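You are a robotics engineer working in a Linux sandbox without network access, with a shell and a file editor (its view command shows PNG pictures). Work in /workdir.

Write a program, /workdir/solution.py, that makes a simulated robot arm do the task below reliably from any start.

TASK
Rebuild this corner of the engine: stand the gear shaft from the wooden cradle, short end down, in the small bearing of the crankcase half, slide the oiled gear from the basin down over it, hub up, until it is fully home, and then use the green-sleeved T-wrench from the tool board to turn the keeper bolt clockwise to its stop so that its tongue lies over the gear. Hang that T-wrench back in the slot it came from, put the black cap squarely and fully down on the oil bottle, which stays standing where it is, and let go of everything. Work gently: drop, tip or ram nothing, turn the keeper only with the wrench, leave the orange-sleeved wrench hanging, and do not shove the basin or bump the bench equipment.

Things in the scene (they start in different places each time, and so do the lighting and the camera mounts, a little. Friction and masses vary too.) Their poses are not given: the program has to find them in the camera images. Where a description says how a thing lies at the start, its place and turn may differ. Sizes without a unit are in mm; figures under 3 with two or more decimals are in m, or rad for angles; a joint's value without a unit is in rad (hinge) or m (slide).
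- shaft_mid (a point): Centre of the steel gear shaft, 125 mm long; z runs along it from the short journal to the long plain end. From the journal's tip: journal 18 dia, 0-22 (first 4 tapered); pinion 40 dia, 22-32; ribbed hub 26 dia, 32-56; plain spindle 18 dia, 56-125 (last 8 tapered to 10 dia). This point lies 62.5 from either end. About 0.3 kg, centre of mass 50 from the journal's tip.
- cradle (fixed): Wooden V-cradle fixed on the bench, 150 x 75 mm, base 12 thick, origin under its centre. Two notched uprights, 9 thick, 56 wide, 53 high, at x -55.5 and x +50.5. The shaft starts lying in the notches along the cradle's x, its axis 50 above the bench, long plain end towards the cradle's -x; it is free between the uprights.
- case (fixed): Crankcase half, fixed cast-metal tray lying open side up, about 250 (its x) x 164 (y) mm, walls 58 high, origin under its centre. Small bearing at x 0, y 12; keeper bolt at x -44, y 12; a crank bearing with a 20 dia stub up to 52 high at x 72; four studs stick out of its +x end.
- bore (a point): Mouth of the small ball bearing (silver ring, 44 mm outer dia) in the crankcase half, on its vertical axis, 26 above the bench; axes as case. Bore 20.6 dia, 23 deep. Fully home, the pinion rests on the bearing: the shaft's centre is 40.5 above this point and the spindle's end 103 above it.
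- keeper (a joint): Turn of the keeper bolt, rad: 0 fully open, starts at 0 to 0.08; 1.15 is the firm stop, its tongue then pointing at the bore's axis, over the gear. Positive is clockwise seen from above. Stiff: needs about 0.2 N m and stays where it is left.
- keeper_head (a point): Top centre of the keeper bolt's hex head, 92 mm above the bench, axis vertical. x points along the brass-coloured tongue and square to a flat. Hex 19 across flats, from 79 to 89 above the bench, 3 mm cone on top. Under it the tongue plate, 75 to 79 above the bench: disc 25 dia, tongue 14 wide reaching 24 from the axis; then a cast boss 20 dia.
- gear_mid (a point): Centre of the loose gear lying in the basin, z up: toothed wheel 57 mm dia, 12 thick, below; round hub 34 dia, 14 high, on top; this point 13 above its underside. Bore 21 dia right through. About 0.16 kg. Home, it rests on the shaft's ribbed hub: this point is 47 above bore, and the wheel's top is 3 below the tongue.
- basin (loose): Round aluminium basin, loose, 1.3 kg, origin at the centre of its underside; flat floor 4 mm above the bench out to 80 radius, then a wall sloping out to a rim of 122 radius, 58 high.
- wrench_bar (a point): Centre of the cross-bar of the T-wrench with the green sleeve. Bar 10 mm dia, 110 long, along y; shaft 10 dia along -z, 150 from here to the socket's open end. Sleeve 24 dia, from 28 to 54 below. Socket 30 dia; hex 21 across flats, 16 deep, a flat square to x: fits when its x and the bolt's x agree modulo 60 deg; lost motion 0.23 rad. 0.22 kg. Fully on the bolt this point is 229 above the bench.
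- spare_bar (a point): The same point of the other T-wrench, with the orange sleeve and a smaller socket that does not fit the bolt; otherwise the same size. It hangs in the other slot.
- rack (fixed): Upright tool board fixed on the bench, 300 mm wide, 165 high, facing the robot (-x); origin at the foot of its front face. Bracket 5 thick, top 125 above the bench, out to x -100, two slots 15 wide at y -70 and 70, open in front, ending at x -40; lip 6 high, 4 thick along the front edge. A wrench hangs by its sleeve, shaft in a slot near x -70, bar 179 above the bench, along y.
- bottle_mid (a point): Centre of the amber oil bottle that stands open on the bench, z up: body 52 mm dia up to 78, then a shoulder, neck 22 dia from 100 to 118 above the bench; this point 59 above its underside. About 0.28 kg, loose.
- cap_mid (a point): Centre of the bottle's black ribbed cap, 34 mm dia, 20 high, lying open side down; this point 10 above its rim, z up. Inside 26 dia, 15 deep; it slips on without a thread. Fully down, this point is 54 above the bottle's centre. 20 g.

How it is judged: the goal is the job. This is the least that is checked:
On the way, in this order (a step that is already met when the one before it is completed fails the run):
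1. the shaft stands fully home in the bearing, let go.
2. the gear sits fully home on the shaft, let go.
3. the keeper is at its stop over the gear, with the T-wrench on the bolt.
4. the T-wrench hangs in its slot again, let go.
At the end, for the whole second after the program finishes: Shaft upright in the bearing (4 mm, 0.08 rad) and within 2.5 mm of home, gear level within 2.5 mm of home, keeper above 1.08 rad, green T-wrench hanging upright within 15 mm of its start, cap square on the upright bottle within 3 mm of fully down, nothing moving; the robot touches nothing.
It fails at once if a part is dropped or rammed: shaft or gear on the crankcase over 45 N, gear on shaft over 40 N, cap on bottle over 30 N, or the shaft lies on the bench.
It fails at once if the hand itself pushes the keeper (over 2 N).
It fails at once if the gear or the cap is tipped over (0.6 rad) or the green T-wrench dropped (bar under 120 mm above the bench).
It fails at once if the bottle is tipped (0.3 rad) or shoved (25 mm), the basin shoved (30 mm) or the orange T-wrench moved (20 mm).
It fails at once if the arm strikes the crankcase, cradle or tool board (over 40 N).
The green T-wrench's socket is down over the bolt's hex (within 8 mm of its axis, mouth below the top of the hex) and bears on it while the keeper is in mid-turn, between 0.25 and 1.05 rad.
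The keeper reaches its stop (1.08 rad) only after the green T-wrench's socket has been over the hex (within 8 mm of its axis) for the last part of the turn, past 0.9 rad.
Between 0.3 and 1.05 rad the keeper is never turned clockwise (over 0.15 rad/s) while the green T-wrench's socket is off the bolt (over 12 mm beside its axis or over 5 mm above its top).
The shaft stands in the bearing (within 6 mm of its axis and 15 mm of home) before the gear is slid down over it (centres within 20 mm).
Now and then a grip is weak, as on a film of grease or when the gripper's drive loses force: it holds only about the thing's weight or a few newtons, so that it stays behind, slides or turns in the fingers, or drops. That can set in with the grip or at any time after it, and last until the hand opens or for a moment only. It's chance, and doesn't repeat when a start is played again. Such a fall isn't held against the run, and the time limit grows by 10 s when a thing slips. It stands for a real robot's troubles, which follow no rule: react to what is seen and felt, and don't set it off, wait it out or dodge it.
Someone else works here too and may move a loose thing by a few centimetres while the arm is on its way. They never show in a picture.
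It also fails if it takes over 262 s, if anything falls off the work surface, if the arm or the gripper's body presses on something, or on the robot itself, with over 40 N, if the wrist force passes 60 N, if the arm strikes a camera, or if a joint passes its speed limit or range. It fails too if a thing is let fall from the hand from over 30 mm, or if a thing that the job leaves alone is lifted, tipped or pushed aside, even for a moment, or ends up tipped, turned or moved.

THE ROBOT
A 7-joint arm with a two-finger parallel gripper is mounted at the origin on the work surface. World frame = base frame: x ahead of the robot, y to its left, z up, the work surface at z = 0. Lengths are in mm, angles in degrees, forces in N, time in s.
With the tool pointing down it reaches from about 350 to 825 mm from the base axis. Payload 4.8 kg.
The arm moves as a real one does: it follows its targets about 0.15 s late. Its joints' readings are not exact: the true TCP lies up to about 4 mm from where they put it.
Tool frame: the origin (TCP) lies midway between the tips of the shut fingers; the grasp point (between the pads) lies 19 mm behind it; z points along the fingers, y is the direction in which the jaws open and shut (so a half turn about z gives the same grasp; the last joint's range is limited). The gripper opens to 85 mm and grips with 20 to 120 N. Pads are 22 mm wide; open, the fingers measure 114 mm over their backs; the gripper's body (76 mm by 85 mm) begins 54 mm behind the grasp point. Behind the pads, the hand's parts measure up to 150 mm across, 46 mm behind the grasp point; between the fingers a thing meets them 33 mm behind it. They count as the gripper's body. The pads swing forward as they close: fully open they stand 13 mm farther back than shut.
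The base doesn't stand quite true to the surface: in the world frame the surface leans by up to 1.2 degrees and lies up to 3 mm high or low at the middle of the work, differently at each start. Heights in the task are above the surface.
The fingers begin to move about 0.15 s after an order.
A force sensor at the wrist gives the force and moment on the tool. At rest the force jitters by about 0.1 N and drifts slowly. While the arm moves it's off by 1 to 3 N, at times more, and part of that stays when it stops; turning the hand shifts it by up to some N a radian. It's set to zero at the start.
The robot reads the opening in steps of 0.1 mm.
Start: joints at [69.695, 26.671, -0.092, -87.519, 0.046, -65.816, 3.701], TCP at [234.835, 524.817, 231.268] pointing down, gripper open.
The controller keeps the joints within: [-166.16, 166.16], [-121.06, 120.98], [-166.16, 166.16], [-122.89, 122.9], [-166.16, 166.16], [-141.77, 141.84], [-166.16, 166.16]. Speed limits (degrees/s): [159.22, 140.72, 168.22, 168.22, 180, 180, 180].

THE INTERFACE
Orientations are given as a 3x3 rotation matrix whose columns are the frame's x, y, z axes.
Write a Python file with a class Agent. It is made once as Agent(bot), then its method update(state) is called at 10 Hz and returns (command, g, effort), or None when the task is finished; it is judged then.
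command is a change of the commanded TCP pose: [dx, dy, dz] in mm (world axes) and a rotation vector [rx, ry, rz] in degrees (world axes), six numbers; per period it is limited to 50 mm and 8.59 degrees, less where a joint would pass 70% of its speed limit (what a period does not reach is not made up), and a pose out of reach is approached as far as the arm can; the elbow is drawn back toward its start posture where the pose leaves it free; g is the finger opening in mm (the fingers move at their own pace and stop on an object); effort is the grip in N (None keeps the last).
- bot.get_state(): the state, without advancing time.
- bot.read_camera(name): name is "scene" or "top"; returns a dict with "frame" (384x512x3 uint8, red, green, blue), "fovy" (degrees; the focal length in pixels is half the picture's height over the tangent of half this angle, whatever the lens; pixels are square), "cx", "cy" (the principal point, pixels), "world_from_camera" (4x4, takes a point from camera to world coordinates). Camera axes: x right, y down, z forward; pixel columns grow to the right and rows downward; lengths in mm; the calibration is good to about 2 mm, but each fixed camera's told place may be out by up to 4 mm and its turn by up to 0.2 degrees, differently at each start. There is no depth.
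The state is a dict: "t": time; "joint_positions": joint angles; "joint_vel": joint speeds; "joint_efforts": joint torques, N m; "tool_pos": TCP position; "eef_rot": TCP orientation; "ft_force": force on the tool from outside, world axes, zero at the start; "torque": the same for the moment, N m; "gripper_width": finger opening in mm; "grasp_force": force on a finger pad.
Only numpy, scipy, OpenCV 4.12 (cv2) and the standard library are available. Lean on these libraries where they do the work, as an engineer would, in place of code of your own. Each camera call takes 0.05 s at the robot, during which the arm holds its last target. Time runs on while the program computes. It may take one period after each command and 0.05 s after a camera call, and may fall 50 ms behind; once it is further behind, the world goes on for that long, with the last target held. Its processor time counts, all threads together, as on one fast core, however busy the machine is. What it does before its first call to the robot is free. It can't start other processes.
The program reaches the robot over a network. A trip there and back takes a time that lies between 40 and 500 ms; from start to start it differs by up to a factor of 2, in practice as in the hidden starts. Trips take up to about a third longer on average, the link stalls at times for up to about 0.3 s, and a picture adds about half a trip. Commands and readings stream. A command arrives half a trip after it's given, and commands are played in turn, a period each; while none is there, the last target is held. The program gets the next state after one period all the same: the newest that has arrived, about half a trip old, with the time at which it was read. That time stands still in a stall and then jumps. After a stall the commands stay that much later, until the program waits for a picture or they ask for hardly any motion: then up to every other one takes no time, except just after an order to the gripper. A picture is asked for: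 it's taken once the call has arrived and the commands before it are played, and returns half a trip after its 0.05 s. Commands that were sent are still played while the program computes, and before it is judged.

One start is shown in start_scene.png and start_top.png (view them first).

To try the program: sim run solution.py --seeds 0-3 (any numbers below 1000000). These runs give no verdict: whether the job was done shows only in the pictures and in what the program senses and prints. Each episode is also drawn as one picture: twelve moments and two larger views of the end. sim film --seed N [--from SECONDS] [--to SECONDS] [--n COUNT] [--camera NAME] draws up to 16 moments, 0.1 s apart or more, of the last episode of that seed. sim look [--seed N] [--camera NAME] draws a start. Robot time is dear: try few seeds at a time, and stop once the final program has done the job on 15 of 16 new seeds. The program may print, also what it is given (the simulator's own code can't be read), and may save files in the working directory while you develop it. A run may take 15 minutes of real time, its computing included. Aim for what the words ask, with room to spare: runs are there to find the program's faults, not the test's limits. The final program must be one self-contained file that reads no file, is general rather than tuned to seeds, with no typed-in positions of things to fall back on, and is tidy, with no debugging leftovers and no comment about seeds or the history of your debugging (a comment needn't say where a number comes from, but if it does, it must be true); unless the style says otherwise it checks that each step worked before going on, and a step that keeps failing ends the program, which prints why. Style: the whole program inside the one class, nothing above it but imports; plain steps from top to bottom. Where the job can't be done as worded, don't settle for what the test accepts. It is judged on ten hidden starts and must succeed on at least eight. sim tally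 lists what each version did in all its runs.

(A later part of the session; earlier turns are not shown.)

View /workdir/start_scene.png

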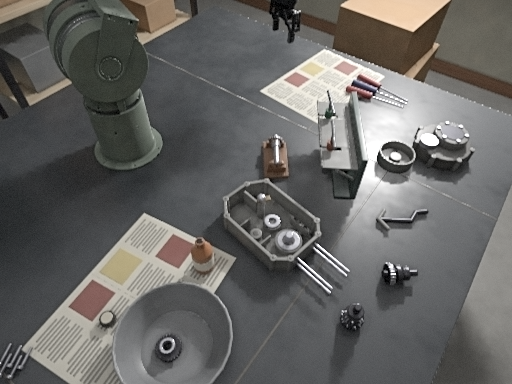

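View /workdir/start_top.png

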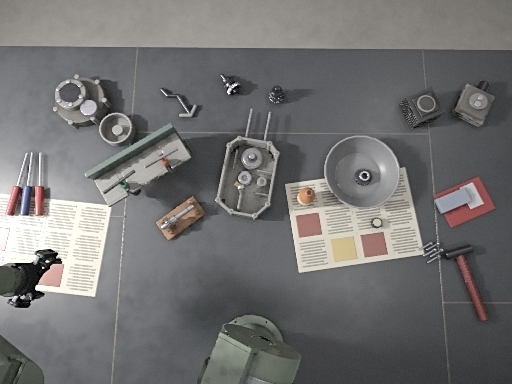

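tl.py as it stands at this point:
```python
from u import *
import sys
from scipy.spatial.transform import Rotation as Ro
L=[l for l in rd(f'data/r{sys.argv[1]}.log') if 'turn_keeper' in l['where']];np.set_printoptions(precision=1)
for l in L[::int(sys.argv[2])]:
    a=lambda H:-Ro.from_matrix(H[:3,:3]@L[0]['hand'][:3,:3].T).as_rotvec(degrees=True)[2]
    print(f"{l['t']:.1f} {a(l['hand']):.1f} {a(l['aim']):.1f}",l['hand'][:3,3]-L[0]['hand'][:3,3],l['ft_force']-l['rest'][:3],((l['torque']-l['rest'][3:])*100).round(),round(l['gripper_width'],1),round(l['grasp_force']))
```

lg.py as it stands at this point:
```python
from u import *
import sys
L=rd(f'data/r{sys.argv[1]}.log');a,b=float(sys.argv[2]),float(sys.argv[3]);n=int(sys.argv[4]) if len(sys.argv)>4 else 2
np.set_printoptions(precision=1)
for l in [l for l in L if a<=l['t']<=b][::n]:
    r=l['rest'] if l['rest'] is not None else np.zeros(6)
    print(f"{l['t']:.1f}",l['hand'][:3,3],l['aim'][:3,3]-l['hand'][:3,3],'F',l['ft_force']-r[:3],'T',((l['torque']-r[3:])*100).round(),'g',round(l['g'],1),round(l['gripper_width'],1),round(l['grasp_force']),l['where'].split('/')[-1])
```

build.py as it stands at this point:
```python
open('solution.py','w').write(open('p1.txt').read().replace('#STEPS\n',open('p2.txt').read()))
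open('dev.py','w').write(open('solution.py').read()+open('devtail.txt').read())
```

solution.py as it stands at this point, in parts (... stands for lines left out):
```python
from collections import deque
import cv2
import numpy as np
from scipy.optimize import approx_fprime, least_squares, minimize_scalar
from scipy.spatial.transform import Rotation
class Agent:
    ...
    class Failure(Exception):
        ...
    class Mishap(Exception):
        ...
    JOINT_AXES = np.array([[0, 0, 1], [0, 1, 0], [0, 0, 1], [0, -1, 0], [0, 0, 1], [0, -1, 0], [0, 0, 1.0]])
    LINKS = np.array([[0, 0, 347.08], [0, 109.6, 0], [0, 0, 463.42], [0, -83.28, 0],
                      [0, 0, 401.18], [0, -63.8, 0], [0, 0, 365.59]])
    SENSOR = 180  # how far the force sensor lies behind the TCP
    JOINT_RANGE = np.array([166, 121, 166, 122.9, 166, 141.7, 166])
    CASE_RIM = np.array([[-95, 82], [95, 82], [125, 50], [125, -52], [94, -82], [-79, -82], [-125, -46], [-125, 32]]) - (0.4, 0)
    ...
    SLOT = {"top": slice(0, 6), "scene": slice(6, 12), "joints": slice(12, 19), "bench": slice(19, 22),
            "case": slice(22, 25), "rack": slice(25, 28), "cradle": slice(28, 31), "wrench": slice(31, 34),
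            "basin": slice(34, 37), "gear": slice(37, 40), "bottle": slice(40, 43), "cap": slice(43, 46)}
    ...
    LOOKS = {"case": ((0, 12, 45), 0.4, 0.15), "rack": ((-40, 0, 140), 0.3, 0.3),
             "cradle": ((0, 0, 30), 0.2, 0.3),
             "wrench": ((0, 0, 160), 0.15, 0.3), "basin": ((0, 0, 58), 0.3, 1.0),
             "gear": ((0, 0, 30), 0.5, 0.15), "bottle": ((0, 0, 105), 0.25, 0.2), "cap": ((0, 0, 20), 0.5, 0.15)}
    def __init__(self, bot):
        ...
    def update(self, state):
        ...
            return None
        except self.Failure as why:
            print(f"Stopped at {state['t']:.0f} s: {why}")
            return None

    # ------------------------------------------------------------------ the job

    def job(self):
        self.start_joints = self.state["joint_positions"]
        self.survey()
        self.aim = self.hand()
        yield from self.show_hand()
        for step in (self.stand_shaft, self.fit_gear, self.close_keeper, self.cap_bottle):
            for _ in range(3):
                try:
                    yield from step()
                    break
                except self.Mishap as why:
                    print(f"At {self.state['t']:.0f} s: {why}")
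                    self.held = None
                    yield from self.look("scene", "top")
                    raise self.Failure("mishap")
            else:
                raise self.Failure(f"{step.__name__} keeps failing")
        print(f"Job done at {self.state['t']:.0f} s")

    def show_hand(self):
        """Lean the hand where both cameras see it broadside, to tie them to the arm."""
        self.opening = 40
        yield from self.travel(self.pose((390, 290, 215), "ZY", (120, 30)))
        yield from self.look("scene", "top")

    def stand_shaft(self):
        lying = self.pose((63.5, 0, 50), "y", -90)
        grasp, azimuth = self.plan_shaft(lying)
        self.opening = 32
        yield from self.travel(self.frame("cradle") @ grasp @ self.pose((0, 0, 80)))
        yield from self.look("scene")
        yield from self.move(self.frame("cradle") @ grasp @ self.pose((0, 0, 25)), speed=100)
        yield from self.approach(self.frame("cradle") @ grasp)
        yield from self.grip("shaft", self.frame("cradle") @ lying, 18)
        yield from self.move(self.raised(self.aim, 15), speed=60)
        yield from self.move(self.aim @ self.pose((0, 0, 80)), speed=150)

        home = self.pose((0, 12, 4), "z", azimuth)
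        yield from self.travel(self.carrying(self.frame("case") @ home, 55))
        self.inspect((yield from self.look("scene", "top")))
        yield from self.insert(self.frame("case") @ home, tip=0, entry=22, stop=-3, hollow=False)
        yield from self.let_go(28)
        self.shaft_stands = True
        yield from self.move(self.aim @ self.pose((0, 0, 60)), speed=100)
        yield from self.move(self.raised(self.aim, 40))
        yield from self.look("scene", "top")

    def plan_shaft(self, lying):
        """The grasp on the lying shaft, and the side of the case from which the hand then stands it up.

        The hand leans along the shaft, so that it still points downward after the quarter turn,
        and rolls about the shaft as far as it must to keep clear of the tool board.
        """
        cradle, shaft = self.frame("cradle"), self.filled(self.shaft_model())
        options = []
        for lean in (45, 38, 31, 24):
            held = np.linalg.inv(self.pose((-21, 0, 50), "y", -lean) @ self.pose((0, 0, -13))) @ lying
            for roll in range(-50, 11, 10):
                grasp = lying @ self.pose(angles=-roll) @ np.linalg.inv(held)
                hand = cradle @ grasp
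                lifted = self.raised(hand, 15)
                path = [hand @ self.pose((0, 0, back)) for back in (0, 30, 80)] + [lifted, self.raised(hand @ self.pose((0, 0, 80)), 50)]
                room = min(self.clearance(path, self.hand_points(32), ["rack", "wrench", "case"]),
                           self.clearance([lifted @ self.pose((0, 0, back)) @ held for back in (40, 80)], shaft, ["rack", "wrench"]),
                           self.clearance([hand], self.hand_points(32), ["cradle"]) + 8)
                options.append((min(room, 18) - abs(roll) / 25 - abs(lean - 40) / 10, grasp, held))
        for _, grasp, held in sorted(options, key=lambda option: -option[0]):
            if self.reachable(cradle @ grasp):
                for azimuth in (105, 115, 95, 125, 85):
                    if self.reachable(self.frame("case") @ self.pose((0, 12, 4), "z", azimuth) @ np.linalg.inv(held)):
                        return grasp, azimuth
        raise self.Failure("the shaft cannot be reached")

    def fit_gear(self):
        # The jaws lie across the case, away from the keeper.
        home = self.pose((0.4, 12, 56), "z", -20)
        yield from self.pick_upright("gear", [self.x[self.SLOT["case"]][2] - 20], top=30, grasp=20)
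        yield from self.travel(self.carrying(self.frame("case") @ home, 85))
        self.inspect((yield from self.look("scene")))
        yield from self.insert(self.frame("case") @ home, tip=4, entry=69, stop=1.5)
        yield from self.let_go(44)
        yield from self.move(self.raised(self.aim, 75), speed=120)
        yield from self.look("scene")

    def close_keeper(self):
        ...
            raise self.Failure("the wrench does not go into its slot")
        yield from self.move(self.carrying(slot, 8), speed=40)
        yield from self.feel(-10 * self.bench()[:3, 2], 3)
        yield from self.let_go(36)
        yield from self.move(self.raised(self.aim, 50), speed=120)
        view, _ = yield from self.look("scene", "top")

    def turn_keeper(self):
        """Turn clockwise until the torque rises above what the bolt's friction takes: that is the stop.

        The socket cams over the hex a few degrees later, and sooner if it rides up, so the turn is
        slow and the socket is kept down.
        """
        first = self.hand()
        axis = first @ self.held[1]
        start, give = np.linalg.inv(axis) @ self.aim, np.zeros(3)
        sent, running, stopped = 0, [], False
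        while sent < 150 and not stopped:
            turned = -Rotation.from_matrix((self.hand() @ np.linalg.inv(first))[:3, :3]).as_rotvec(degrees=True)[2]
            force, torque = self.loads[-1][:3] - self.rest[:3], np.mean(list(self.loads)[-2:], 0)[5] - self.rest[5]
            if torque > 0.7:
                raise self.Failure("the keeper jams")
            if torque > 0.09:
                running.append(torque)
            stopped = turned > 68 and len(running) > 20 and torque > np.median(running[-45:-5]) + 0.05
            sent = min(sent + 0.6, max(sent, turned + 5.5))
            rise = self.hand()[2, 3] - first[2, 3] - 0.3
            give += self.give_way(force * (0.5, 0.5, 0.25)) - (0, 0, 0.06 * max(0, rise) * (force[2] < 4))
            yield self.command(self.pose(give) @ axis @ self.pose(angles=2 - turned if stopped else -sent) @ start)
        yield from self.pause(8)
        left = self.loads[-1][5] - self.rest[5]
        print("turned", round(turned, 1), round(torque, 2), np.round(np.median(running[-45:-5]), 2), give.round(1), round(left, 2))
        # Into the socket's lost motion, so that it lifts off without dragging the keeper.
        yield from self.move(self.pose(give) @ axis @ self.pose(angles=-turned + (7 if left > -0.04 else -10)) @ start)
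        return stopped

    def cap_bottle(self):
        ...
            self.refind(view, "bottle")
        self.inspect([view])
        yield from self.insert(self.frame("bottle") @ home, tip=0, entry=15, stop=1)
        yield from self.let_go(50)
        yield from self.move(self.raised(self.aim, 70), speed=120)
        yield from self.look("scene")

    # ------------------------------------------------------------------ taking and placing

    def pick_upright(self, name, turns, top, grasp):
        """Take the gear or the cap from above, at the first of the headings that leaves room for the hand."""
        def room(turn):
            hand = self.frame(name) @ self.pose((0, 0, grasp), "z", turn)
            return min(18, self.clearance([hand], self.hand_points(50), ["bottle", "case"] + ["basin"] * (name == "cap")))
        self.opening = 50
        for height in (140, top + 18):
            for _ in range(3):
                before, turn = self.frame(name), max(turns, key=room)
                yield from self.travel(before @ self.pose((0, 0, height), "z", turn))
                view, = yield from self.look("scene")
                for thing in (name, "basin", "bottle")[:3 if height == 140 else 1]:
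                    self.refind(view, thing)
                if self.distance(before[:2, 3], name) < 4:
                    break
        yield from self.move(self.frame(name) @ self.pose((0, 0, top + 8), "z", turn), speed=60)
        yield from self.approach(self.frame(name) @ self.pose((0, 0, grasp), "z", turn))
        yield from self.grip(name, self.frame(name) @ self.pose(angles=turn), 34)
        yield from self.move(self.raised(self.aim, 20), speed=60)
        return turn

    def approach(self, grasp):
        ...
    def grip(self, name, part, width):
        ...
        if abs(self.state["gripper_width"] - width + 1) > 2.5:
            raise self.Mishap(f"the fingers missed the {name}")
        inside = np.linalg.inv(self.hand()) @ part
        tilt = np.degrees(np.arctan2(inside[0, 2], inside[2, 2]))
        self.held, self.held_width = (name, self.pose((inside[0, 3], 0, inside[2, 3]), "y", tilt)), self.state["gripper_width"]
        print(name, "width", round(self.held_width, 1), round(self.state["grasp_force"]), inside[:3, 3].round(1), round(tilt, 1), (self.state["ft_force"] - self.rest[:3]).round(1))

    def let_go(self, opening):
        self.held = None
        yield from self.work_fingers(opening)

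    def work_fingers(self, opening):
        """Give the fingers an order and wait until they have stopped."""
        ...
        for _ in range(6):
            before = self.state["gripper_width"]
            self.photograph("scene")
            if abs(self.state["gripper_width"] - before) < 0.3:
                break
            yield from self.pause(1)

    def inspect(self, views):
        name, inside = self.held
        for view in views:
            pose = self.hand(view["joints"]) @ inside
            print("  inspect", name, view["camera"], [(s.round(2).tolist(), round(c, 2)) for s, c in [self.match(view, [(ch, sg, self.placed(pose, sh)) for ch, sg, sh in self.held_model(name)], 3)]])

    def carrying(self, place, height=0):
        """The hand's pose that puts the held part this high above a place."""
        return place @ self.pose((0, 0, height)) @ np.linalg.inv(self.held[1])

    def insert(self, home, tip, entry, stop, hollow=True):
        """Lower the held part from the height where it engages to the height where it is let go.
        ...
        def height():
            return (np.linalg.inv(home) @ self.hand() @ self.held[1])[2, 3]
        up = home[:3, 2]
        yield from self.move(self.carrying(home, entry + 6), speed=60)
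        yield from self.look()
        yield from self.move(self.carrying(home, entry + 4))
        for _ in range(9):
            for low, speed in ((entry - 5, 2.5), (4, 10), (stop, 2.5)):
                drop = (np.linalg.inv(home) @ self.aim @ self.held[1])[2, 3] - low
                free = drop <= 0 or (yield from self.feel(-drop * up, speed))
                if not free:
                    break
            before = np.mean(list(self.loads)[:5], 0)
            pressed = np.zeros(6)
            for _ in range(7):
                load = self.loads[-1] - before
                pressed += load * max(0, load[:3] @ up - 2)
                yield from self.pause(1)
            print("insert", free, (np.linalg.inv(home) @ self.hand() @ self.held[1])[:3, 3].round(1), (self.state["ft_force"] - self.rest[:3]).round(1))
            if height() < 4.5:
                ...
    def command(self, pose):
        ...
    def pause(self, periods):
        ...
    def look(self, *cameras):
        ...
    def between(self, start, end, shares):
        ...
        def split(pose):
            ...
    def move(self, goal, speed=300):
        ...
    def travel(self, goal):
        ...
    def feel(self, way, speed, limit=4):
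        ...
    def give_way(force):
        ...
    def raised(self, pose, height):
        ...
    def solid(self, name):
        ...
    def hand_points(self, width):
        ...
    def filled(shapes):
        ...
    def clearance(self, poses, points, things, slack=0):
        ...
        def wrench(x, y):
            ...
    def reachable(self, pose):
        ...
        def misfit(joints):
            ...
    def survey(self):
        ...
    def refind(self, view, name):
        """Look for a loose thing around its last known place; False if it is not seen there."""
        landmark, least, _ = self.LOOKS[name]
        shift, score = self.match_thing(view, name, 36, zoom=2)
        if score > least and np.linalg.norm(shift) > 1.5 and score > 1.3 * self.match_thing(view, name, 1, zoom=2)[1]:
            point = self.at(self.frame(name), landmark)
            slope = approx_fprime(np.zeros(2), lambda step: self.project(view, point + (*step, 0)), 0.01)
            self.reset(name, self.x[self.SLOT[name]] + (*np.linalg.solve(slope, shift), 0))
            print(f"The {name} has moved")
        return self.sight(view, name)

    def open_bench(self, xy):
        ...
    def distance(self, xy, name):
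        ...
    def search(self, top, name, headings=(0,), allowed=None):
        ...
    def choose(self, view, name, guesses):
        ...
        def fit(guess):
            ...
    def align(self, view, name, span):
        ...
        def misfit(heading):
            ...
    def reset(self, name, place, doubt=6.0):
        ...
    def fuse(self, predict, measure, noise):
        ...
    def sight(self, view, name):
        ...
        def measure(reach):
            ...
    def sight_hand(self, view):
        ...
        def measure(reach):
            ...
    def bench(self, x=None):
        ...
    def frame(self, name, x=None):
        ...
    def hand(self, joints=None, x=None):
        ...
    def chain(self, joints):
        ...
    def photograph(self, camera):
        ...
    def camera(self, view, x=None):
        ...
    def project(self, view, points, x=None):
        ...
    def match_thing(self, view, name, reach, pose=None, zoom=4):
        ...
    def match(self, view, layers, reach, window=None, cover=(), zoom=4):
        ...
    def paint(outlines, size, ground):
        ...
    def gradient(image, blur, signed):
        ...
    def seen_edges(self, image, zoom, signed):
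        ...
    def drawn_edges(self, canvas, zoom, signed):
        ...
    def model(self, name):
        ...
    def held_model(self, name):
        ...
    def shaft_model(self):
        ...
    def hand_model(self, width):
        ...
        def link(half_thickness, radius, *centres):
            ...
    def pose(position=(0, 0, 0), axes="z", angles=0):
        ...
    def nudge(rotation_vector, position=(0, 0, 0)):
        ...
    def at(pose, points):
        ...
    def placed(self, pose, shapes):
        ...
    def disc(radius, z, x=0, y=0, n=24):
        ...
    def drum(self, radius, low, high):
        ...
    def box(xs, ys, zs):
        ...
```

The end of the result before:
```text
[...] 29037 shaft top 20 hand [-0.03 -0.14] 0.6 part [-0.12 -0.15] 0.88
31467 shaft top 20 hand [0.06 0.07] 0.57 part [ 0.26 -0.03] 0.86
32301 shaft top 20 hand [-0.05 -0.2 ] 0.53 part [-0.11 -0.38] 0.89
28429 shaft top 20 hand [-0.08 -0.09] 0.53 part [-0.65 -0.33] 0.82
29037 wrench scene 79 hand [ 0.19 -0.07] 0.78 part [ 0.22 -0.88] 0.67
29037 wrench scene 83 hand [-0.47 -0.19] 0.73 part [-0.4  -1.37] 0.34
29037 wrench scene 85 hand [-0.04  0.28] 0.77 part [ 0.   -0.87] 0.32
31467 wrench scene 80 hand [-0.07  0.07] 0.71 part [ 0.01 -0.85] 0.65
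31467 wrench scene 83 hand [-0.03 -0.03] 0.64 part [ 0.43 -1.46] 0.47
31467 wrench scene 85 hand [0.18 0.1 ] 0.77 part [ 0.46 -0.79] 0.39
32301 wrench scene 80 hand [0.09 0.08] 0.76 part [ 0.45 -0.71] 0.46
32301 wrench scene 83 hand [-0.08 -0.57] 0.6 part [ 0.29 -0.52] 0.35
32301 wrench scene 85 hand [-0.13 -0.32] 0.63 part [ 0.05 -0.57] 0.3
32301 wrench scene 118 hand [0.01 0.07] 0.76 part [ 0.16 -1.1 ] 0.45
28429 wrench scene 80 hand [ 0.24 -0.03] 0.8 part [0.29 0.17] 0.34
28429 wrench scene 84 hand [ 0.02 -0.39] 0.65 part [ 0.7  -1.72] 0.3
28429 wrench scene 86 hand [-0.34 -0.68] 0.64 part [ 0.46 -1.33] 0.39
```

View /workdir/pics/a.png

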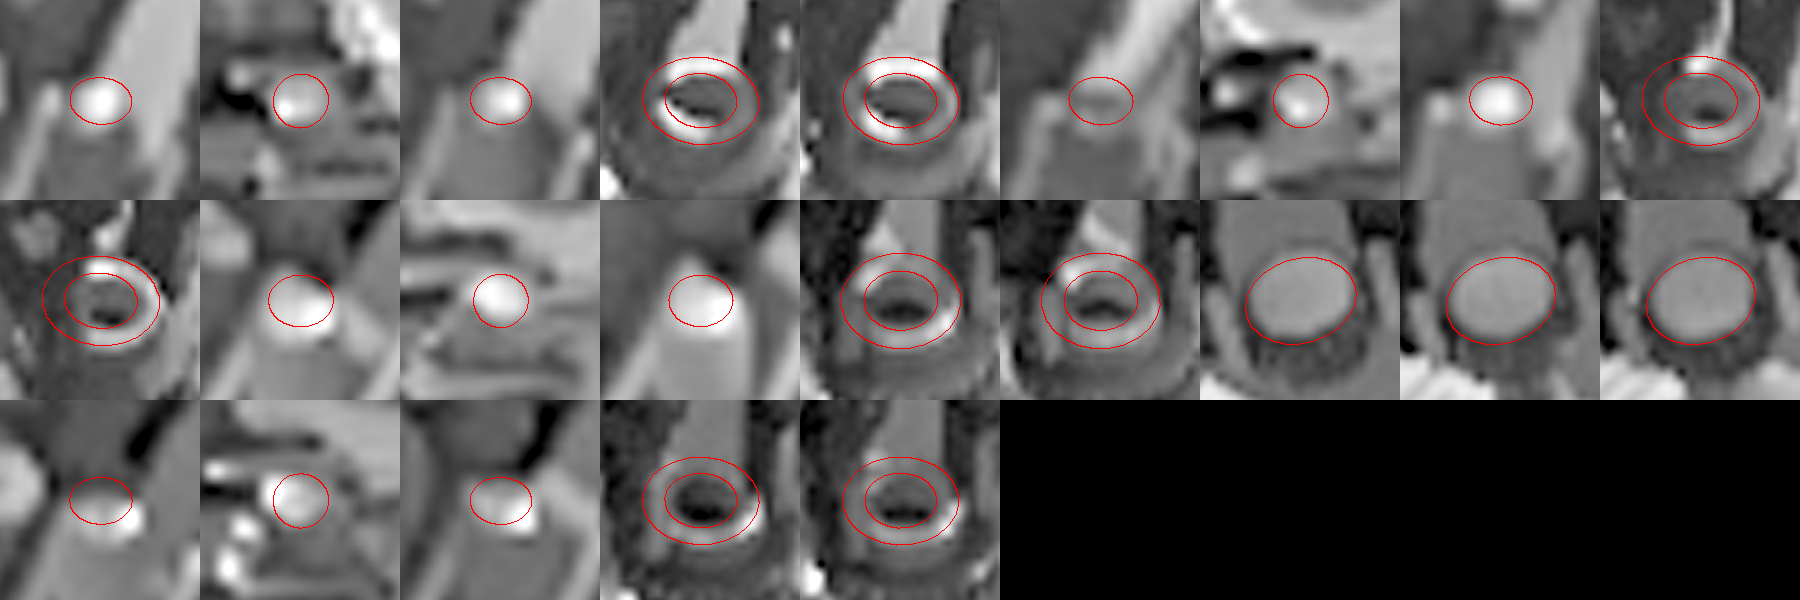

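```bash
cd /workdir; for t in 29037 28429 31467; do python3 tl.py $t 2 | tail -22; echo; done; python3 lg.py 28429 112.5 116 2
```

```text
105.3 68.2 71.4 [1.  0.8 0.7] [-0.8 -4.7  5.9] [-43.  38.  18.] 9.4 23
105.5 69.3 72.6 [0.4 0.7 0.7] [-0.1 -4.2  4.1] [-34.  13.  18.] 9.3 22
105.7 70.6 73.8 [0.  0.6 0.7] [ 0.4 -3.8  3. ] [-27.  -5.  17.] 9.3 22
105.9 71.8 75.0 [-0.1  0.6  0.7] [ 0.8 -4.   2.3] [-25. -15.  18.] 9.3 21
106.1 73.0 76.2 [-0.1  0.6  0.8] [ 0.7 -3.9  2.1] [-24. -17.  17.] 9.3 21
106.3 74.2 77.4 [-0.1  0.6  0.7] [ 1.1 -3.8  2.9] [-25. -20.  18.] 9.3 22
106.5 75.3 78.6 [-0.1  0.6  0.7] [ 0.6 -4.3  3.7] [-23. -20.  17.] 9.3 22
106.7 76.6 79.8 [-0.1  0.5  0.6] [ 0.5 -4.   5. ] [-22. -17.  17.] 9.3 22
106.9 77.8 81.0 [-0.2  0.9  0.6] [ 0.5 -4.5  9.7] [-38. -16.  18.] 9.3 22
107.1 79.0 82.2 [-0.2  0.9  0.6] [ 0.9 -4.6  9.5] [-36. -24.  17.] 9.3 22
107.3 80.2 83.4 [-0.2  0.9  0.6] [ 0.7 -4.4  9.7] [-36. -25.  17.] 9.3 22
107.5 81.2 84.6 [-0.2  0.9  0.6] [ 0.7 -4.8  9. ] [-36. -24.  17.] 9.3 22
107.7 82.6 85.8 [-0.2  0.9  0.6] [ 0.3 -4.4  9.1] [-35. -24.  16.] 9.3 22
107.9 83.7 87.0 [-0.2  0.9  0.6] [ 0.7 -4.7  8.8] [-35. -25.  17.] 9.3 22
108.1 84.9 88.2 [-0.2  0.9  0.6] [ 0.5 -4.8  7.5] [-40. -23.  20.] 9.3 22
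108.3 86.2 84.1 [-0.2  1.   0.6] [ 0.1 -4.6  0.8] [-33. -18.  27.] 9.3 23
108.5 87.4 84.1 [0.2 1.1 0.5] [-0.1 -4.6  7.1] [-35.  -6.  29.] 9.4 24
108.7 88.1 84.1 [-0.1  1.   0.5] [ 0.4 -4.2  3.6] [-28. -25.  15.] 9.3 22
108.9 85.1 84.1 [ 0.7  2.6 -0.2] [-2.2 -6.3 26.7] [-69.  54. -11.] 9.4 24
109.1 84.7 84.1 [ 1.2  2.3 -0.3] [-3.  -5.7 28.3] [-52.  76. -14.] 9.4 24
109.3 84.6 88.4 [ 1.4  2.6 -0.2] [-3.3 -6.1 17.1] [-67.  84. -14.] 9.4 24
109.5 84.6 94.9 [ 1.7  2.7 -0.1] [-3.8 -6.3 14.8] [-68.  95. -15.] 9.4 24

109.1 67.1 71.4 [-0.9 -0.6 -0.9] [-0.9 -1.9 10.7] [-14.  27.  15.] 9.3 23
109.3 68.3 72.6 [-0.9 -0.5 -0.9] [-1.  -1.8 10.8] [-16.  29.  16.] 9.3 23
109.5 69.5 73.8 [-0.8 -0.5 -0.9] [-1.4 -1.9 10.8] [-16.  33.  15.] 9.3 23
109.7 70.7 75.0 [-0.8 -0.5 -0.9] [-1.3 -1.7 10.8] [-17.  34.  15.] 9.3 23
109.9 71.9 76.2 [-0.7 -0.5 -0.9] [-1.  -1.9 10.6] [-18.  37.  16.] 9.3 23
110.1 73.1 77.4 [-0.6 -0.5 -0.9] [-1.2 -2.  10.9] [-18.  39.  14.] 9.3 23
110.3 74.3 78.6 [-0.6 -0.5 -0.9] [-1.5 -2.1 10.7] [-20.  42.  16.] 9.3 23
110.5 75.5 79.8 [-0.8 -0.5 -0.9] [-1. -2. 10.] [-17.  29.  15.] 9.3 23
110.7 76.7 81.0 [-0.8 -0.4 -0.9] [-1.2 -2.3 10.3] [-20.  32.  14.] 9.3 23
110.9 77.9 82.2 [-0.7 -0.4 -0.9] [-1.2 -2.2 10.4] [-24.  35.  14.] 9.3 23
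111.1 79.1 83.4 [-0.6 -0.4 -0.9] [-1.2 -2.5 10.6] [-25.  38.  15.] 9.3 23
111.3 80.3 84.6 [-0.6 -0.4 -0.9] [-1.5 -2.4 10.5] [-26.  40.  15.] 9.3 23
111.5 81.4 85.8 [-0.8 -0.3 -0.9] [-1.  -2.3  9.7] [-26.  27.  14.] 9.3 23
111.7 82.5 87.0 [-0.7 -0.3 -0.9] [-1.1 -2.5 10. ] [-24.  28.  18.] 9.3 23
111.9 83.9 88.2 [-0.6 -0.3 -0.9] [-0.7 -2.2 10.1] [-26.  27.  23.] 9.3 24
112.1 85.0 82.5 [-0.6 -0.2 -0.9] [-1.  -2.5 10.2] [-27.  29.  26.] 9.3 25
112.3 86.2 82.5 [-0.5 -0.2 -0.8] [-0.9 -2.9 10.2] [-30.  30.  29.] 9.3 26
112.5 87.4 82.5 [-0.7 -0.2 -0.8] [-0.1 -2.3  9.2] [-28.   9.  32.] 9.3 26
112.7 84.7 82.5 [-0.2  0.5 -1.1] [-1.8 -3.7 27. ] [-60.  68. -18.] 9.3 24
112.9 83.1 83.7 [ 0.5  1.8 -1.5] [-3.5 -4.9 33.9] [-91.  97. -25.] 9.3 29
113.1 83.0 90.2 [ 0.7  2.1 -1.4] [-3.7 -5.5 26. ] [-103.  107.  -24.] 9.3 29
113.3 82.9 94.5 [ 1.   2.1 -1.3] [-3.9 -4.9 21.8] [-94. 108. -19.] 9.3 28

111.0 73.1 76.2 [-1.7  0.6  0.7] [ -0.6   2.  -18. ] [ 9. 17.  9.] 9.3 20
111.2 74.4 77.4 [-1.1  1.1  1.5] [ -1.1   1.7 -17.9] [-7. 29. 14.] 9.3 20
111.4 75.5 78.6 [-0.7  1.2  1.7] [ -1.2   1.6 -16.4] [-13.  38.  17.] 9.3 21
111.7 76.8 79.8 [-0.6  1.3  1.8] [ -1.4   1.6 -15.7] [-13.  39.  21.] 9.3 22
111.8 78.0 81.0 [-0.6  1.3  1.8] [ -1.    1.8 -15.4] [-13.  38.  20.] 9.3 22
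112.0 79.3 82.2 [-0.6  1.3  1.8] [ -1.    1.7 -15. ] [-10.  34.  21.] 9.3 22
112.2 80.5 83.4 [-0.6  1.4  1.8] [ -1.1   1.8 -15.1] [-8. 31. 20.] 9.3 22
112.5 81.7 84.6 [-0.6  1.4  1.8] [ -0.8   1.8 -15.2] [-7. 30. 21.] 9.3 22
112.7 82.9 85.8 [-0.6  1.4  1.8] [ -0.8   2.1 -15.1] [-5. 28. 22.] 9.3 22
112.8 84.1 87.0 [-0.1  1.4  1.8] [ -1.5   1.5 -14.3] [-15.  55.  21.] 9.3 22
113.0 85.2 88.2 [0.3 1.4 1.8] [ -2.3   1.8 -14.3] [-15.  71.  22.] 9.3 23
113.2 86.5 89.4 [0.6 1.5 1.8] [ -2.5   1.7 -12.8] [-16.  79.  22.] 9.3 23
113.5 87.7 90.6 [0.8 1.5 1.8] [ -2.8   1.8 -10.4] [-17.  88.  21.] 9.3 24
113.7 88.8 91.8 [1.  1.5 1.4] [-2.6  1.7 10.4] [-15.  95.  22.] 9.3 26
113.8 90.1 93.0 [1.2 1.5 1.4] [-2.4  2.3  6.3] [-7. 93. 15.] 9.3 25
114.0 91.2 94.2 [1.3 1.4 1.2] [-2.3  2.6 12.7] [-8. 93. 22.] 9.3 27
114.2 92.4 90.4 [1.4 1.4 1.2] [-1.6  1.5  6.2] [-31.  66.  28.] 9.3 27
114.4 93.7 90.4 [1.3 1.5 1.1] [-2.2  3.3  2.1] [  7.  83. -19.] 9.3 23
114.7 93.5 90.4 [1.  1.6 0.6] [-0.7  2.5 24. ] [ -6.  66. -20.] 9.3 26
114.8 91.2 90.4 [-0.1  4.2 -1.2] [-1.4  1.1 36. ] [-62.  62.  -5.] 9.3 27
115.0 90.9 90.4 [-0.3  3.9 -1.9] [-2.2 -0.5 30.4] [-76.  79.  -4.] 9.3 26
115.2 90.9 86.7 [-0.1  3.9 -2. ] [-3.4 -0.9 33.5] [-88. 105.  -4.] 9.3 26

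112.5 [430.2   6.  204. ] [0.6 0.2 0.1] F [-0.1 -2.3  9.2] T [-28.   9.  32.] g 0 9.3 26 pause:352
112.7 [430.7   6.7 203.8] [ 0.2 -0.6  0.4] F [-1.8 -3.7 27. ] T [-60.  68. -18.] g 0 9.3 24 pause:352
112.9 [431.4   8.  203.3] [-0.6 -1.9  0.8] F [-3.5 -4.9 33.9] T [-91.  97. -25.] g 0 9.3 29 move:385
113.1 [431.6   8.3 203.4] [-0.8 -2.2  0.7] F [-3.7 -5.5 26. ] T [-103.  107.  -24.] g 0 9.3 29 move:385
113.3 [431.9   8.3 203.5] [-1.1 -2.1  0.7] F [-3.9 -4.9 21.8] T [-94. 108. -19.] g 0 9.3 28 move:385
113.5 [432.1   8.3 203.5] [-1.3 -2.2  2.9] F [-4.  -4.9 18.9] T [-96. 109. -17.] g 0 9.3 28 move:385
113.7 [432.    7.9 203.6] [-1.1 -1.9  8.9] F [-2.6 -5.4 12.9] T [-104.   65.   28.] g 0 9.3 27 move:385
113.9 [430.6   5.7 204. ] [ 0.3  0.1 17.3] F [-0.4 -1.3  2.1] T [ 9. 29. -1.] g 0 9.3 22 move:385
114.1 [429.3   6.  204.3] [ 1.6 -0.3 27.2] F [  1.4  -1.7 -13.9] T [-10. -30.  -2.] g 0 9.3 20 move:385
114.3 [428.2   6.3 206.6] [ 2.8 -0.7 35.4] F [  2.1  -1.  -25.5] T [  3. -51.   1.] g 0 9.3 19 move:385
114.5 [429.2   8.5 214.5] [ 1.8 -3.1 37.1] F [  0.3  -2.1 -25.5] T [-22.  -4.   0.] g 0 9.1 19 move:385
114.7 [430.7   6.9 227.3] [ 0.4 -1.6 31.9] F [ -0.5  -0.6 -25.2] T [-10.  16.  -2.] g 0 8.7 19 move:385
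114.9 [432.8   5.7 239.6] [-1.7 -0.4 19.6] F [ 0.3 -1.8  2.6] T [-9. -1. -7.] g 0 0.0 0 pause:352
115.1 [431.6   5.5 248.4] [-0.5 -0.2 10.8] F [ 0.4 -1.8  2.3] T [-8. -2. -7.] g 0 0.0 0 pause:352
```

```bash
cd /workdir; python3 - <<'E'
s=open('p2.txt').read()
def rep(a,b,new):
    global s
    i=s.index(a);j=s.index(b,i);s=s[:i]+new+s[j:]
rep('    def job(','    def plan_shaft','''    def job(self):
        self.start_joints = self.state["joint_positions"]
        self.survey()
        self.aim = self.hand()
        yield from self.show_hand()
        for step in (self.stand_shaft, self.fit_gear, self.close_keeper, self.hang_wrench, self.cap_bottle):
            views = None
            for _ in range(4):
                try:
                    yield from step(views)
                    break
                except self.Mishap as why:
                    print(f"At {self.state['t']:.0f} s: {why}")
                    views = yield from self.stand_back()
            else:
                raise self.Failure(f"{step.__name__.replace('_', ' ')} keeps going wrong")
        print(f"Job done at {self.state['t']:.0f} s")

    def show_hand(self):
        """Lean the hand where both cameras see it broadside, to tie them to the arm."""
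        self.opening = 40
        yield from self.travel(self.pose((390, 290, 215), "ZY", (120, 30)))
        yield from self.look("scene", "top")

    def stand_back(self):
        """After a mishap: open the hand, withdraw to the start pose and take a fresh look at the bench.

        The pictures go to the step's next try, which first finds out where its part has got to.
        """
        self.held = None
        yield from self.look()
        yield from self.let_go(max(self.opening, self.state["gripper_width"] + 10, 32))
        yield from self.move(self.aim @ self.pose((0, 0, 70)), speed=100)
        yield from self.travel(self.hand(self.start_joints))
        return (yield from self.look("scene", "top"))

    def stand_shaft(self, views):
        lying, standing = self.pose((63.5, 0, 50), "y", -90), self.pose((0, 12, 4))
        if views and not self.shaft_in_cradle(views[1], lying):
            if not self.shows(views, "shaft", self.frame("case") @ standing):
                raise self.Failure("the shaft has fallen where it cannot be picked up")
            self.shaft_stands = True
            return
        grasp, azimuth = self.plan_shaft(lying)
        self.opening = 32
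        yield from self.travel(self.frame("cradle") @ grasp @ self.pose((0, 0, 80)))
        yield from self.look("scene")
        yield from self.move(self.frame("cradle") @ grasp @ self.pose((0, 0, 25)), speed=100)
        yield from self.approach(self.frame("cradle") @ grasp)
        yield from self.grip("shaft", self.frame("cradle") @ lying, 18)
        yield from self.lift(15)
        yield from self.move(self.aim @ self.pose((0, 0, 80)), speed=150)

        home = standing @ self.pose(angles=azimuth)
        yield from self.travel(self.carrying(self.frame("case") @ home, 55))
        yield from self.inspect("scene", "top")
        yield from self.insert(self.frame("case") @ home, tip=0, entry=22, stop=-4, hollow=False)
        yield from self.let_go(28)
        yield from self.move(self.aim @ self.pose((0, 0, 60)), speed=100)
        yield from self.move(self.raised(self.aim, 40))
        if not self.shows((yield from self.look("scene", "top")), "shaft", self.frame("case") @ standing):
            raise self.Mishap("the shaft is not seen standing in the bearing")
        self.shaft_stands = True

    def shaft_in_cradle(self, top, lying):
        shapes = self.placed(self.frame("cradle") @ lying, self.shaft_model())
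        shift, score = self.match(top, [("amber", True, shapes), ("grey", False, shapes)], 3)
        print("  in cradle", shift.round(2), round(score, 2))
        return score > 0.25 and np.linalg.norm(shift) < 2

''')
rep('    def fit_gear','    def turn_keeper','''    def fit_gear(self, views):
        # The jaws lie across the case, away from the keeper.
        home = self.pose((0.4, 12, 56), "z", -20)
        if views:
            if self.shows(views, "gear", self.frame("case") @ home):
                return
            self.search(views[1], "gear", allowed=lambda xy: self.open_bench(xy) | (self.distance(xy, "basin") < 80))
        yield from self.pick_upright("gear", [self.x[self.SLOT["case"]][2] - 20], top=30, grasp=19)
        yield from self.travel(self.carrying(self.frame("case") @ home, 85))
        yield from self.inspect("scene")
        yield from self.insert(self.frame("case") @ home, tip=4, entry=69, stop=1)
        yield from self.let_go(44)
        yield from self.move(self.raised(self.aim, 80), speed=120)
        if not self.shows((yield from self.look("scene")), "gear", self.frame("case") @ home):
            raise self.Mishap("the gear is not seen home on the shaft")

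    def close_keeper(self, views):
        if views and not self.shows(views, "wrench", self.frame("wrench")):
            yield from self.take_wrench_on_bolt(views)
        else:
            yield from self.take_wrench(self.frame("wrench"))
            yield from self.lift(35)
            yield from self.move(self.pose(-60 * self.frame("rack")[:3, 0]) @ self.aim, speed=80)
            # One flat of the socket lies along the bar, and one of the bolt across the tongue.
            flat = np.degrees(1.15 - 0.04) - 90
            home = self.pose((-44, 12, 50), "z", flat + 60 * round((30 - flat - self.x[self.SLOT["case"]][2]) / 60))
            yield from self.travel(self.carrying(self.frame("case") @ home, 45))
            yield from self.inspect("scene")
            yield from self.insert(self.frame("case") @ home @ self.pose((0, -0.7, 0)), tip=29, entry=11, stop=-4.5)
        yield from self.turn_keeper()

    def take_wrench(self, place):
        self.opening, self.effort = 36, 20
        yield from self.travel(place @ self.pose((0, 0, 205)))
        yield from self.look("scene")
        yield from self.approach(place @ self.pose((0, 0, 157)))
        yield from self.grip("wrench", place, 10)

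    def take_wrench_on_bolt(self, views):
        """Take hold again of a wrench that was left standing on the bolt."""
        places = [self.frame("case") @ self.pose((-44, 12, 50), "z", turn) for turn in range(-130, 50, 5)]
        place = max(places, key=lambda place: self.match_part(views[1], "wrench", place, 1.5)[1])
        if not self.shows(views, "wrench", place):
            raise self.Failure("the wrench has fallen where it cannot be picked up")
        yield from self.take_wrench(place)
        yield from self.look()

    def hang_wrench(self, views):
        rack = self.frame("rack")
        if views:
            if self.shows(views, "wrench", self.frame("wrench"), within=4):
                return
            yield from self.take_wrench_on_bolt(views)
        # The socket is wedged on the hex. Unwinding it only while it slides off leaves the keeper where it is.
        self.effort = 50
        yield from self.pause(4)
        yield from self.move(self.raised(self.aim, 2))
        axis = self.hand() @ self.held[1]
        yield from self.move(axis @ self.pose((0, 0, 12), "z", 8) @ np.linalg.inv(axis) @ self.aim, speed=8)
        yield from self.lift(45)

        x, y, _ = self.at(np.linalg.inv(rack), self.frame("wrench")[:3, 3])
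        slot = self.pose((x, 70 * np.sign(y), 0), "z", 90)
        outside = self.pose((-60, 0, 0)) @ slot
        yield from self.travel(self.carrying(rack @ outside, 35))
        yield from self.inspect("scene")
        rack = self.frame("rack")
        yield from self.move(self.carrying(rack @ outside, 35))
        if not (yield from self.feel(60 * rack[:3, 0], 20)):
            raise self.Failure("the wrench does not go into its slot")
        if (yield from self.feel(-30 * rack[:3, 2], 15)):
            yield from self.feel(-8 * rack[:3, 2], 2.5)
        yield from self.let_go(36)
        self.effort = 20
        yield from self.move(self.raised(self.aim, 70), speed=120)
        views = yield from self.look("scene", "top")
        if not self.shows(views, "wrench", self.frame("wrench"), within=4):
            raise self.Mishap("the wrench is not seen hanging in its slot")

''')
rep('''            yield self.command(self.pose(give) @ axis @ self.pose(angles=2 - turned''','    # ------------------------------------------------------------------ taking','''            yield self.command(self.pose(give) @ axis @ self.pose(angles=-min(sent, turned + 2) if stopped else -sent) @ start)
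        yield from self.pause(5)
        print("turned", round(turned, 1), round(torque, 2), np.round(np.median(running[-45:-5]), 2), give.round(1), round(self.loads[-1][5] - self.rest[5], 2))
        if not stopped:
            raise self.Mishap("the keeper's stop was not felt")

    def cap_bottle(self, views):
        if views:
            if self.shows(views, "cap", self.frame("bottle") @ self.pose((0, 0, 103))):
                return
            self.refind(views[1], "bottle")
            self.search(views[1], "cap", allowed=lambda xy: self.open_bench(xy) | (self.distance(xy, "basin") < 65))
        # The scene camera sees between the fingers best when the jaws lie across its view.
        toward_camera = self.camera(self.scene)[:2, 3] - self.frame("cap")[:2, 3]
        facing = np.degrees(np.arctan2(toward_camera[1], toward_camera[0]))
        turns = sorted(facing + np.arange(-80, 91, 10), key=lambda turn: abs(turn - facing))
        yield from self.pick_upright("cap", turns, top=20, grasp=5)
        home = self.pose((0, 0, 103), "z", facing)
        for height in (70, 45):
            yield from self.travel(self.carrying(self.frame("bottle") @ home, height))
            view, = yield from self.inspect("scene")
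            self.refind(view, "bottle")
        yield from self.insert(self.frame("bottle") @ home, tip=0, entry=15, stop=0.5)
        yield from self.let_go(50)
        yield from self.move(self.raised(self.aim, 70), speed=120)
        if not self.shows((yield from self.look("scene")), "cap", self.frame("bottle") @ home):
            raise self.Mishap("the cap is not seen down on the bottle")

''')
s=s.replace('''        yield from self.move(self.raised(self.aim, 20), speed=60)
        return turn
''','''        yield from self.lift(20)
''')
rep('    def let_go','    def let_go','''    def lift(self, height):
        """Raise the part, and wait to see that it has come along."""
        yield from self.move(self.raised(self.aim, height), speed=60)
        yield from self.pause(6)
        yield self.command(self.aim)

''')
rep('    def inspect','    def carrying','''    def inspect(self, *cameras):
        """Take pictures, and see whether the part has slid or turned in the fingers."""
        views = yield from self.look(*cameras)
        name, inside = self.held
        for view in views:
            s, c = self.match_part(view, name, self.hand(view["joints"]) @ inside, 3)
            print("  inspect", name, view["camera"], s.round(2), round(c, 2))
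        return views

    def match_part(self, view, name, pose, reach, zoom=4):
        layers = [(channel, signed, self.placed(pose, shapes)) for channel, signed, shapes in self.held_model(name)]
        return self.match(view, layers, reach, zoom=zoom)

    def shows(self, views, name, pose, within=1.5):
        """Whether any of the pictures shows the part within so many pixels of this pose."""
        fits = [self.match_part(view, name, pose, within + 2) for view in views]
        print("  shows", name, [(s.round(2).tolist(), round(c, 2)) for s, c in fits])
        least = {"shaft": 0.3, "gear": 0.4, "wrench": 0.2, "cap": 0.5}[name]
        return any(score > least and np.linalg.norm(shift) < within for shift, score in fits)

''')
s=s.replace("if height() < 4.5:","if height() < min(entry / 2.5, 9):")
open('p2.txt','w').write(s)
s=open('p1.txt').read()
s=s.replace('''        if score > least and np.linalg.norm(shift) > 1.5''','''        print("  refind", name, shift.round(1), round(score, 2))
        if score > least and np.linalg.norm(shift) > 1.5''')
open('p1.txt','w').write(s)
E
python3 build.py; time sim run dev.py --seeds 0,5,7,14 | grep -v drawn
```

```text
seed 0: ran (198.07 s, 1.85 s of it while the program computed)
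  peaks (forces smoothed over 0.04 s; joint_speed as a share of its limit): {'wrist_N': 48.96, 'joint_speed': 0.45}
  printed:
    tag 29037
    shaft width 17.2 22 [ 66.7  -0.2 -39.4] -52.0 [-4.1 -6.8  2.3]
      inspect shaft scene [ 0.33 -0.22] 0.48
      inspect shaft top [ 0.12 -0.06] 0.52
    insert False [-1.8  2.5  2. ] [8.7 3.4 3.4]
      shows shaft [([-3.5, 0.75], 0.35), ([0.25, 0.01], 0.48)]
      refind gear [-0.1  0.1] 0.84
      refind basin [-0.  -0.2] 0.49
      refind bottle [-0.2 -0.3] 0.41
      refind gear [-0.   0.1] 0.78
    gear width 31.9 22 [ -0.5  -0.  -21.1] 0.1 [-0.2  0.4 -1.7]
      inspect gear scene [ 0.28 -0.39] 0.68
    insert True [-0.2 -0.2  0.9] [-1.1 -0.2  0.5]
      shows gear [([-0.0, -0.11], 0.56)]
    wrench width 9.4 20 [  -1.1    1.3 -157.3] 0.4 [-0.2 -0.1 -2.5]
      inspect wrench scene [ 0.48 -1.95] 0.2
    insert True [ 0.7 -0.2 -2. ] [0.4 0.1 0.2]
    turned 84.6 0.23 0.18 [0.2 0.1 1.8] 0.28
      inspect wrench scene [ 0.04 -1.36] 0.42
      shows wrench [([0.73, -2.06], 0.23), ([-0.85, 0.35], 0.27)]
      refind cap [0.1 0.3] 0.51
      refind basin [-0.1 -0.3] 0.55
      refind bottle [-0.1 -0.2] 0.41
      refind cap [-17.7  10. ] 0.35
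       see cap scene [0.2  0.09] 0.35 False
    cap width 32.7 20 [-0.8  0.5 -6.7] 0.1 [-0.2  0.1 -0.4]
      inspect cap scene [ 0.12 -0.29] 0.73
      refind bottle [-0.  -0.2] 0.42
      inspect cap scene [ 0.49 -0.24] 0.72
      refind bottle [-0.4 -0.3] 0.31
    insert True [-0.4  0.6  1.7] [-0.5 -0.6  0.1]
      shows cap [([0.29, 0.81], 0.75)]
    Job done at 197 s
seed 5: ran (169.07 s, 1.77 s of it while the program computed)
  peaks (forces smoothed over 0.04 s; joint_speed as a share of its limit): {'wrist_N': 49.25, 'joint_speed': 0.68}
  printed:
    tag 28429
    shaft width 17.2 19 [ 73.   -1.2 -31.1] -59.0 [-1.5 -1.7 -1.9]
      inspect shaft scene [0.37 1.  ] 0.59
      inspect shaft top [-0.28 -0.22] 0.47
    insert False [-0.1 -0.9  1.6] [-4.6  0.6 14.8]
      shows shaft [([0.6, 0.27], 0.6), ([-1.76, 0.42], 0.36)]
      refind gear [0.1 0.1] 0.85
      refind basin [ 0.1 -0.2] 0.3
       see basin scene [ 0.18 -0.23] 0.3 False
      refind bottle [ 22.5 -27. ] 0.18
       see bottle scene [0.13 0.17] 0.08 False
      refind gear [ 0. -0.] 0.76
    gear width 33.3 20 [ -0.5  -0.  -21.9] 0.2 [-0.1 -0.  -1.6]
      inspect gear scene [ 0.49 -0.05] 0.62
    insert True [-0.4  0.   1.3] [-1.1 -0.3  0.6]
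      shows gear [([0.24, 0.35], 0.58)]
    wrench width 9.3 21 [  -0.6    0.3 -157.5] 0.2 [ 0.  -0.3 -2.3]
      inspect wrench scene [ 0.87 -1.71] 0.29
    insert True [ 0.5 -0.4 -2.9] [-0.7 -0.5  9.1]
    turned 85.0 0.23 0.15 [-0.   0.3  2.6] 0.23
      inspect wrench scene [ 0.95 -1.29] 0.27
      shows wrench [([0.35, -0.49], 0.24), ([-0.71, -1.0], 0.22)]
      refind cap [0.1 0.1] 0.56
      refind basin [ 0.1 -0. ] 0.4
      refind bottle [-0.3 -0.2] 0.46
      refind cap [0.  0.2] 0.52
    cap width 33.4 20 [-0.7  0.6 -7.4] 0.1 [ 0.2 -0.1 -0.2]
      inspect cap scene [ 1.18 -0.58] 0.68
      refind bottle [-0.1 -0.1] 0.47
      inspect cap scene [ 1.54 -0.71] 0.6
      refind bottle [-0.1 -0.3] 0.37
    insert True [-0.2  0.7  1.5] [-0.1 -0.4  0.4]
      shows cap [([0.49, 0.27], 0.86)]
    Job done at 168 s
seed 7: ran (171.67 s, 1.76 s of it while the program computed)
  peaks (forces smoothed over 0.04 s; joint_speed as a share of its limit): {'wrist_N': 44.23, 'joint_speed': 0.69}
  printed:
    tag 26048
    shaft width 17.2 22 [ 71.6  -0.1 -31. ] -59.0 [-5.4 -4.5  9. ]
      inspect shaft scene [-0.28  0.33] 0.63
      inspect shaft top [-0.18  0.21] 0.54
    insert False [-0.5  0.6  0.4] [1.7 1.6 4.8]
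      shows shaft [([-0.63, 0.0], 0.54), ([0.28, 0.12], 0.52)]
      refind gear [-0.1  0. ] 0.84
      refind basin [-0.  -0.1] 0.47
      refind bottle [ 0.1 -0.1] 0.33
      refind gear [0.1 0.2] 0.75
    gear width 33.6 20 [ -0.4  -0.  -21.1] 0.1 [ 0.2  0.1 -1.8]
      inspect gear scene [ 0.73 -0.56] 0.71
    insert True [-0.4  0.1  1.1] [-1.9 -1.4  1.2]
      shows gear [([0.03, -0.26], 0.54)]
    wrench width 9.4 20 [  -0.8    0.6 -157.7] 0.3 [-0.1  0.2 -2.4]
      inspect wrench scene [-0.22 -1.58] 0.32
    insert True [ 0.9 -0.3 -2.8] [-1.5 -0.7 12.9]
    turned 86.9 0.28 0.19 [-0.1  0.5  2.8] 0.28
      inspect wrench scene [ 0.15 -1.54] 0.26
      shows wrench [([0.03, -0.55], 0.16), ([-0.73, 1.41], 0.2)]
      refind cap [0.  0.2] 0.77
      refind basin [-0.1 -0.3] 0.54
      refind bottle [ 0.1 -0. ] 0.33
      refind cap [-0.1  0.1] 0.66
    cap width 32.7 20 [-0.4  0.4 -6.4] 0.0 [0.1 0.1 0. ]
      inspect cap scene [ 0.48 -1.07] 0.64
      refind bottle [ 0.1 -0.1] 0.34
      inspect cap scene [ 0.17 -1.06] 0.71
      refind bottle [ 0.1 -0.6] 0.32
    insert True [-0.6  0.6  1.7] [-0.  -0.8  0.3]
      shows cap [([-0.15, -0.86], 0.78)]
    Job done at 170 s
seed 14: ran (191.74 s, 2.42 s of it while the program computed)
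  peaks (forces smoothed over 0.04 s; joint_speed as a share of its limit): {'wrist_N': 33.72, 'joint_speed': 0.69}
  printed:
    tag 29365
    shaft width 17.1 22 [ 77.1   0.  -21.8] -65.9 [-4.6 -3.7  7. ]
      inspect shaft scene [ 0.09 -0.24] 0.58
      inspect shaft top [-1.98 -0.16] 0.47
    insert False [-0.4  0.4 24.6] [-0.2  0.   0. ]
       contact [-10.6  21.9  -0.2] [ 0.01  0.19 -0.  ]
    insert False [ 0.5  0.3 24.3] [-0.2  0.1 -0.3]
       contact [-9.9 24.6 -0.2] [-0.05  0.18 -0.  ]
    insert False [ 1.7  0.8 22.5] [ 0.2  4.2 19.8]
       contact [-12.2  25.1  -0.2] [-0.03  0.18 -0.  ]
    insert False [ 2.6  1.4 22.6] [1.5 2.3 8.9]
       contact [-9.9 22.8 -0.2] [0.16 0.26 0.  ]
    insert False [ 3.6  0.5 22.2] [-0.8  2.3 10.8]
       contact [-11.4  23.6  -0.2] [-0.07  0.19 -0.  ]
    insert False [ 5.9 -0.5 19. ] [-2.8  0.1  1.1]
       contact [-20.7  37.6  -0.4] [-0.26  0.6  -0.01]
    insert False [6.  0.1 2.9] [ 0.6  0.8 10.4]
      shows shaft [([0.37, 0.22], 0.64), ([-0.71, -0.28], 0.43)]
      refind gear [ 0.1 -0. ] 0.86
      refind basin [ 0.  -0.4] 0.32
      refind bottle [-0.2  0.1] 0.41
      refind gear [0.1 0. ] 0.79
    gear width 33.4 20 [ -0.5   0.1 -21.9] 0.2 [ 0.1 -0.2 -1.4]
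      inspect gear scene [ 0.82 -0.47] 0.61
    insert True [-0.4  0.8  1.1] [-1.  -1.4  0.7]
      shows gear [([0.07, 0.12], 0.64)]
    wrench width 9.4 20 [  -0.9    0.4 -157. ] 0.3 [ 0.1 -0.2 -2.3]
      inspect wrench scene [ 0.49 -0.61] 0.29
    insert False [ 0.6 -1.5 -1.8] [-0.7 -0.7 13.4]
    turned 85.6 0.26 0.19 [-0.  -0.  -1.7] 0.14
      inspect wrench scene [ 0.72 -1.3 ] 0.2
      shows wrench [([0.13, -0.49], 0.16), ([0.28, 0.73], 0.23)]
      refind cap [0.1 0.1] 0.81
      refind basin [-0.  -0.2] 0.44
      refind bottle [-0.1 -0.4] 0.44
      refind cap [0.1 0.4] 0.71
    cap width 32.5 20 [-0.8  0.7 -7.2] 0.1 [ 0.2 -0.1 -0.4]
      inspect cap scene [0.65 0.05] 0.7
      refind bottle [-0.2 -0.2] 0.44
      inspect cap scene [0.8  0.06] 0.72
      refind bottle [-0.1 -0.2] 0.34
    insert True [-0.4  0.7  1.6] [ 0.2 -0.8  0.2]
      shows cap [([0.67, 0.55], 0.79)]
    Job done at 190 s
4 run

real	9m0.089s
user	0m0.063s
sys	0m0.005s
```

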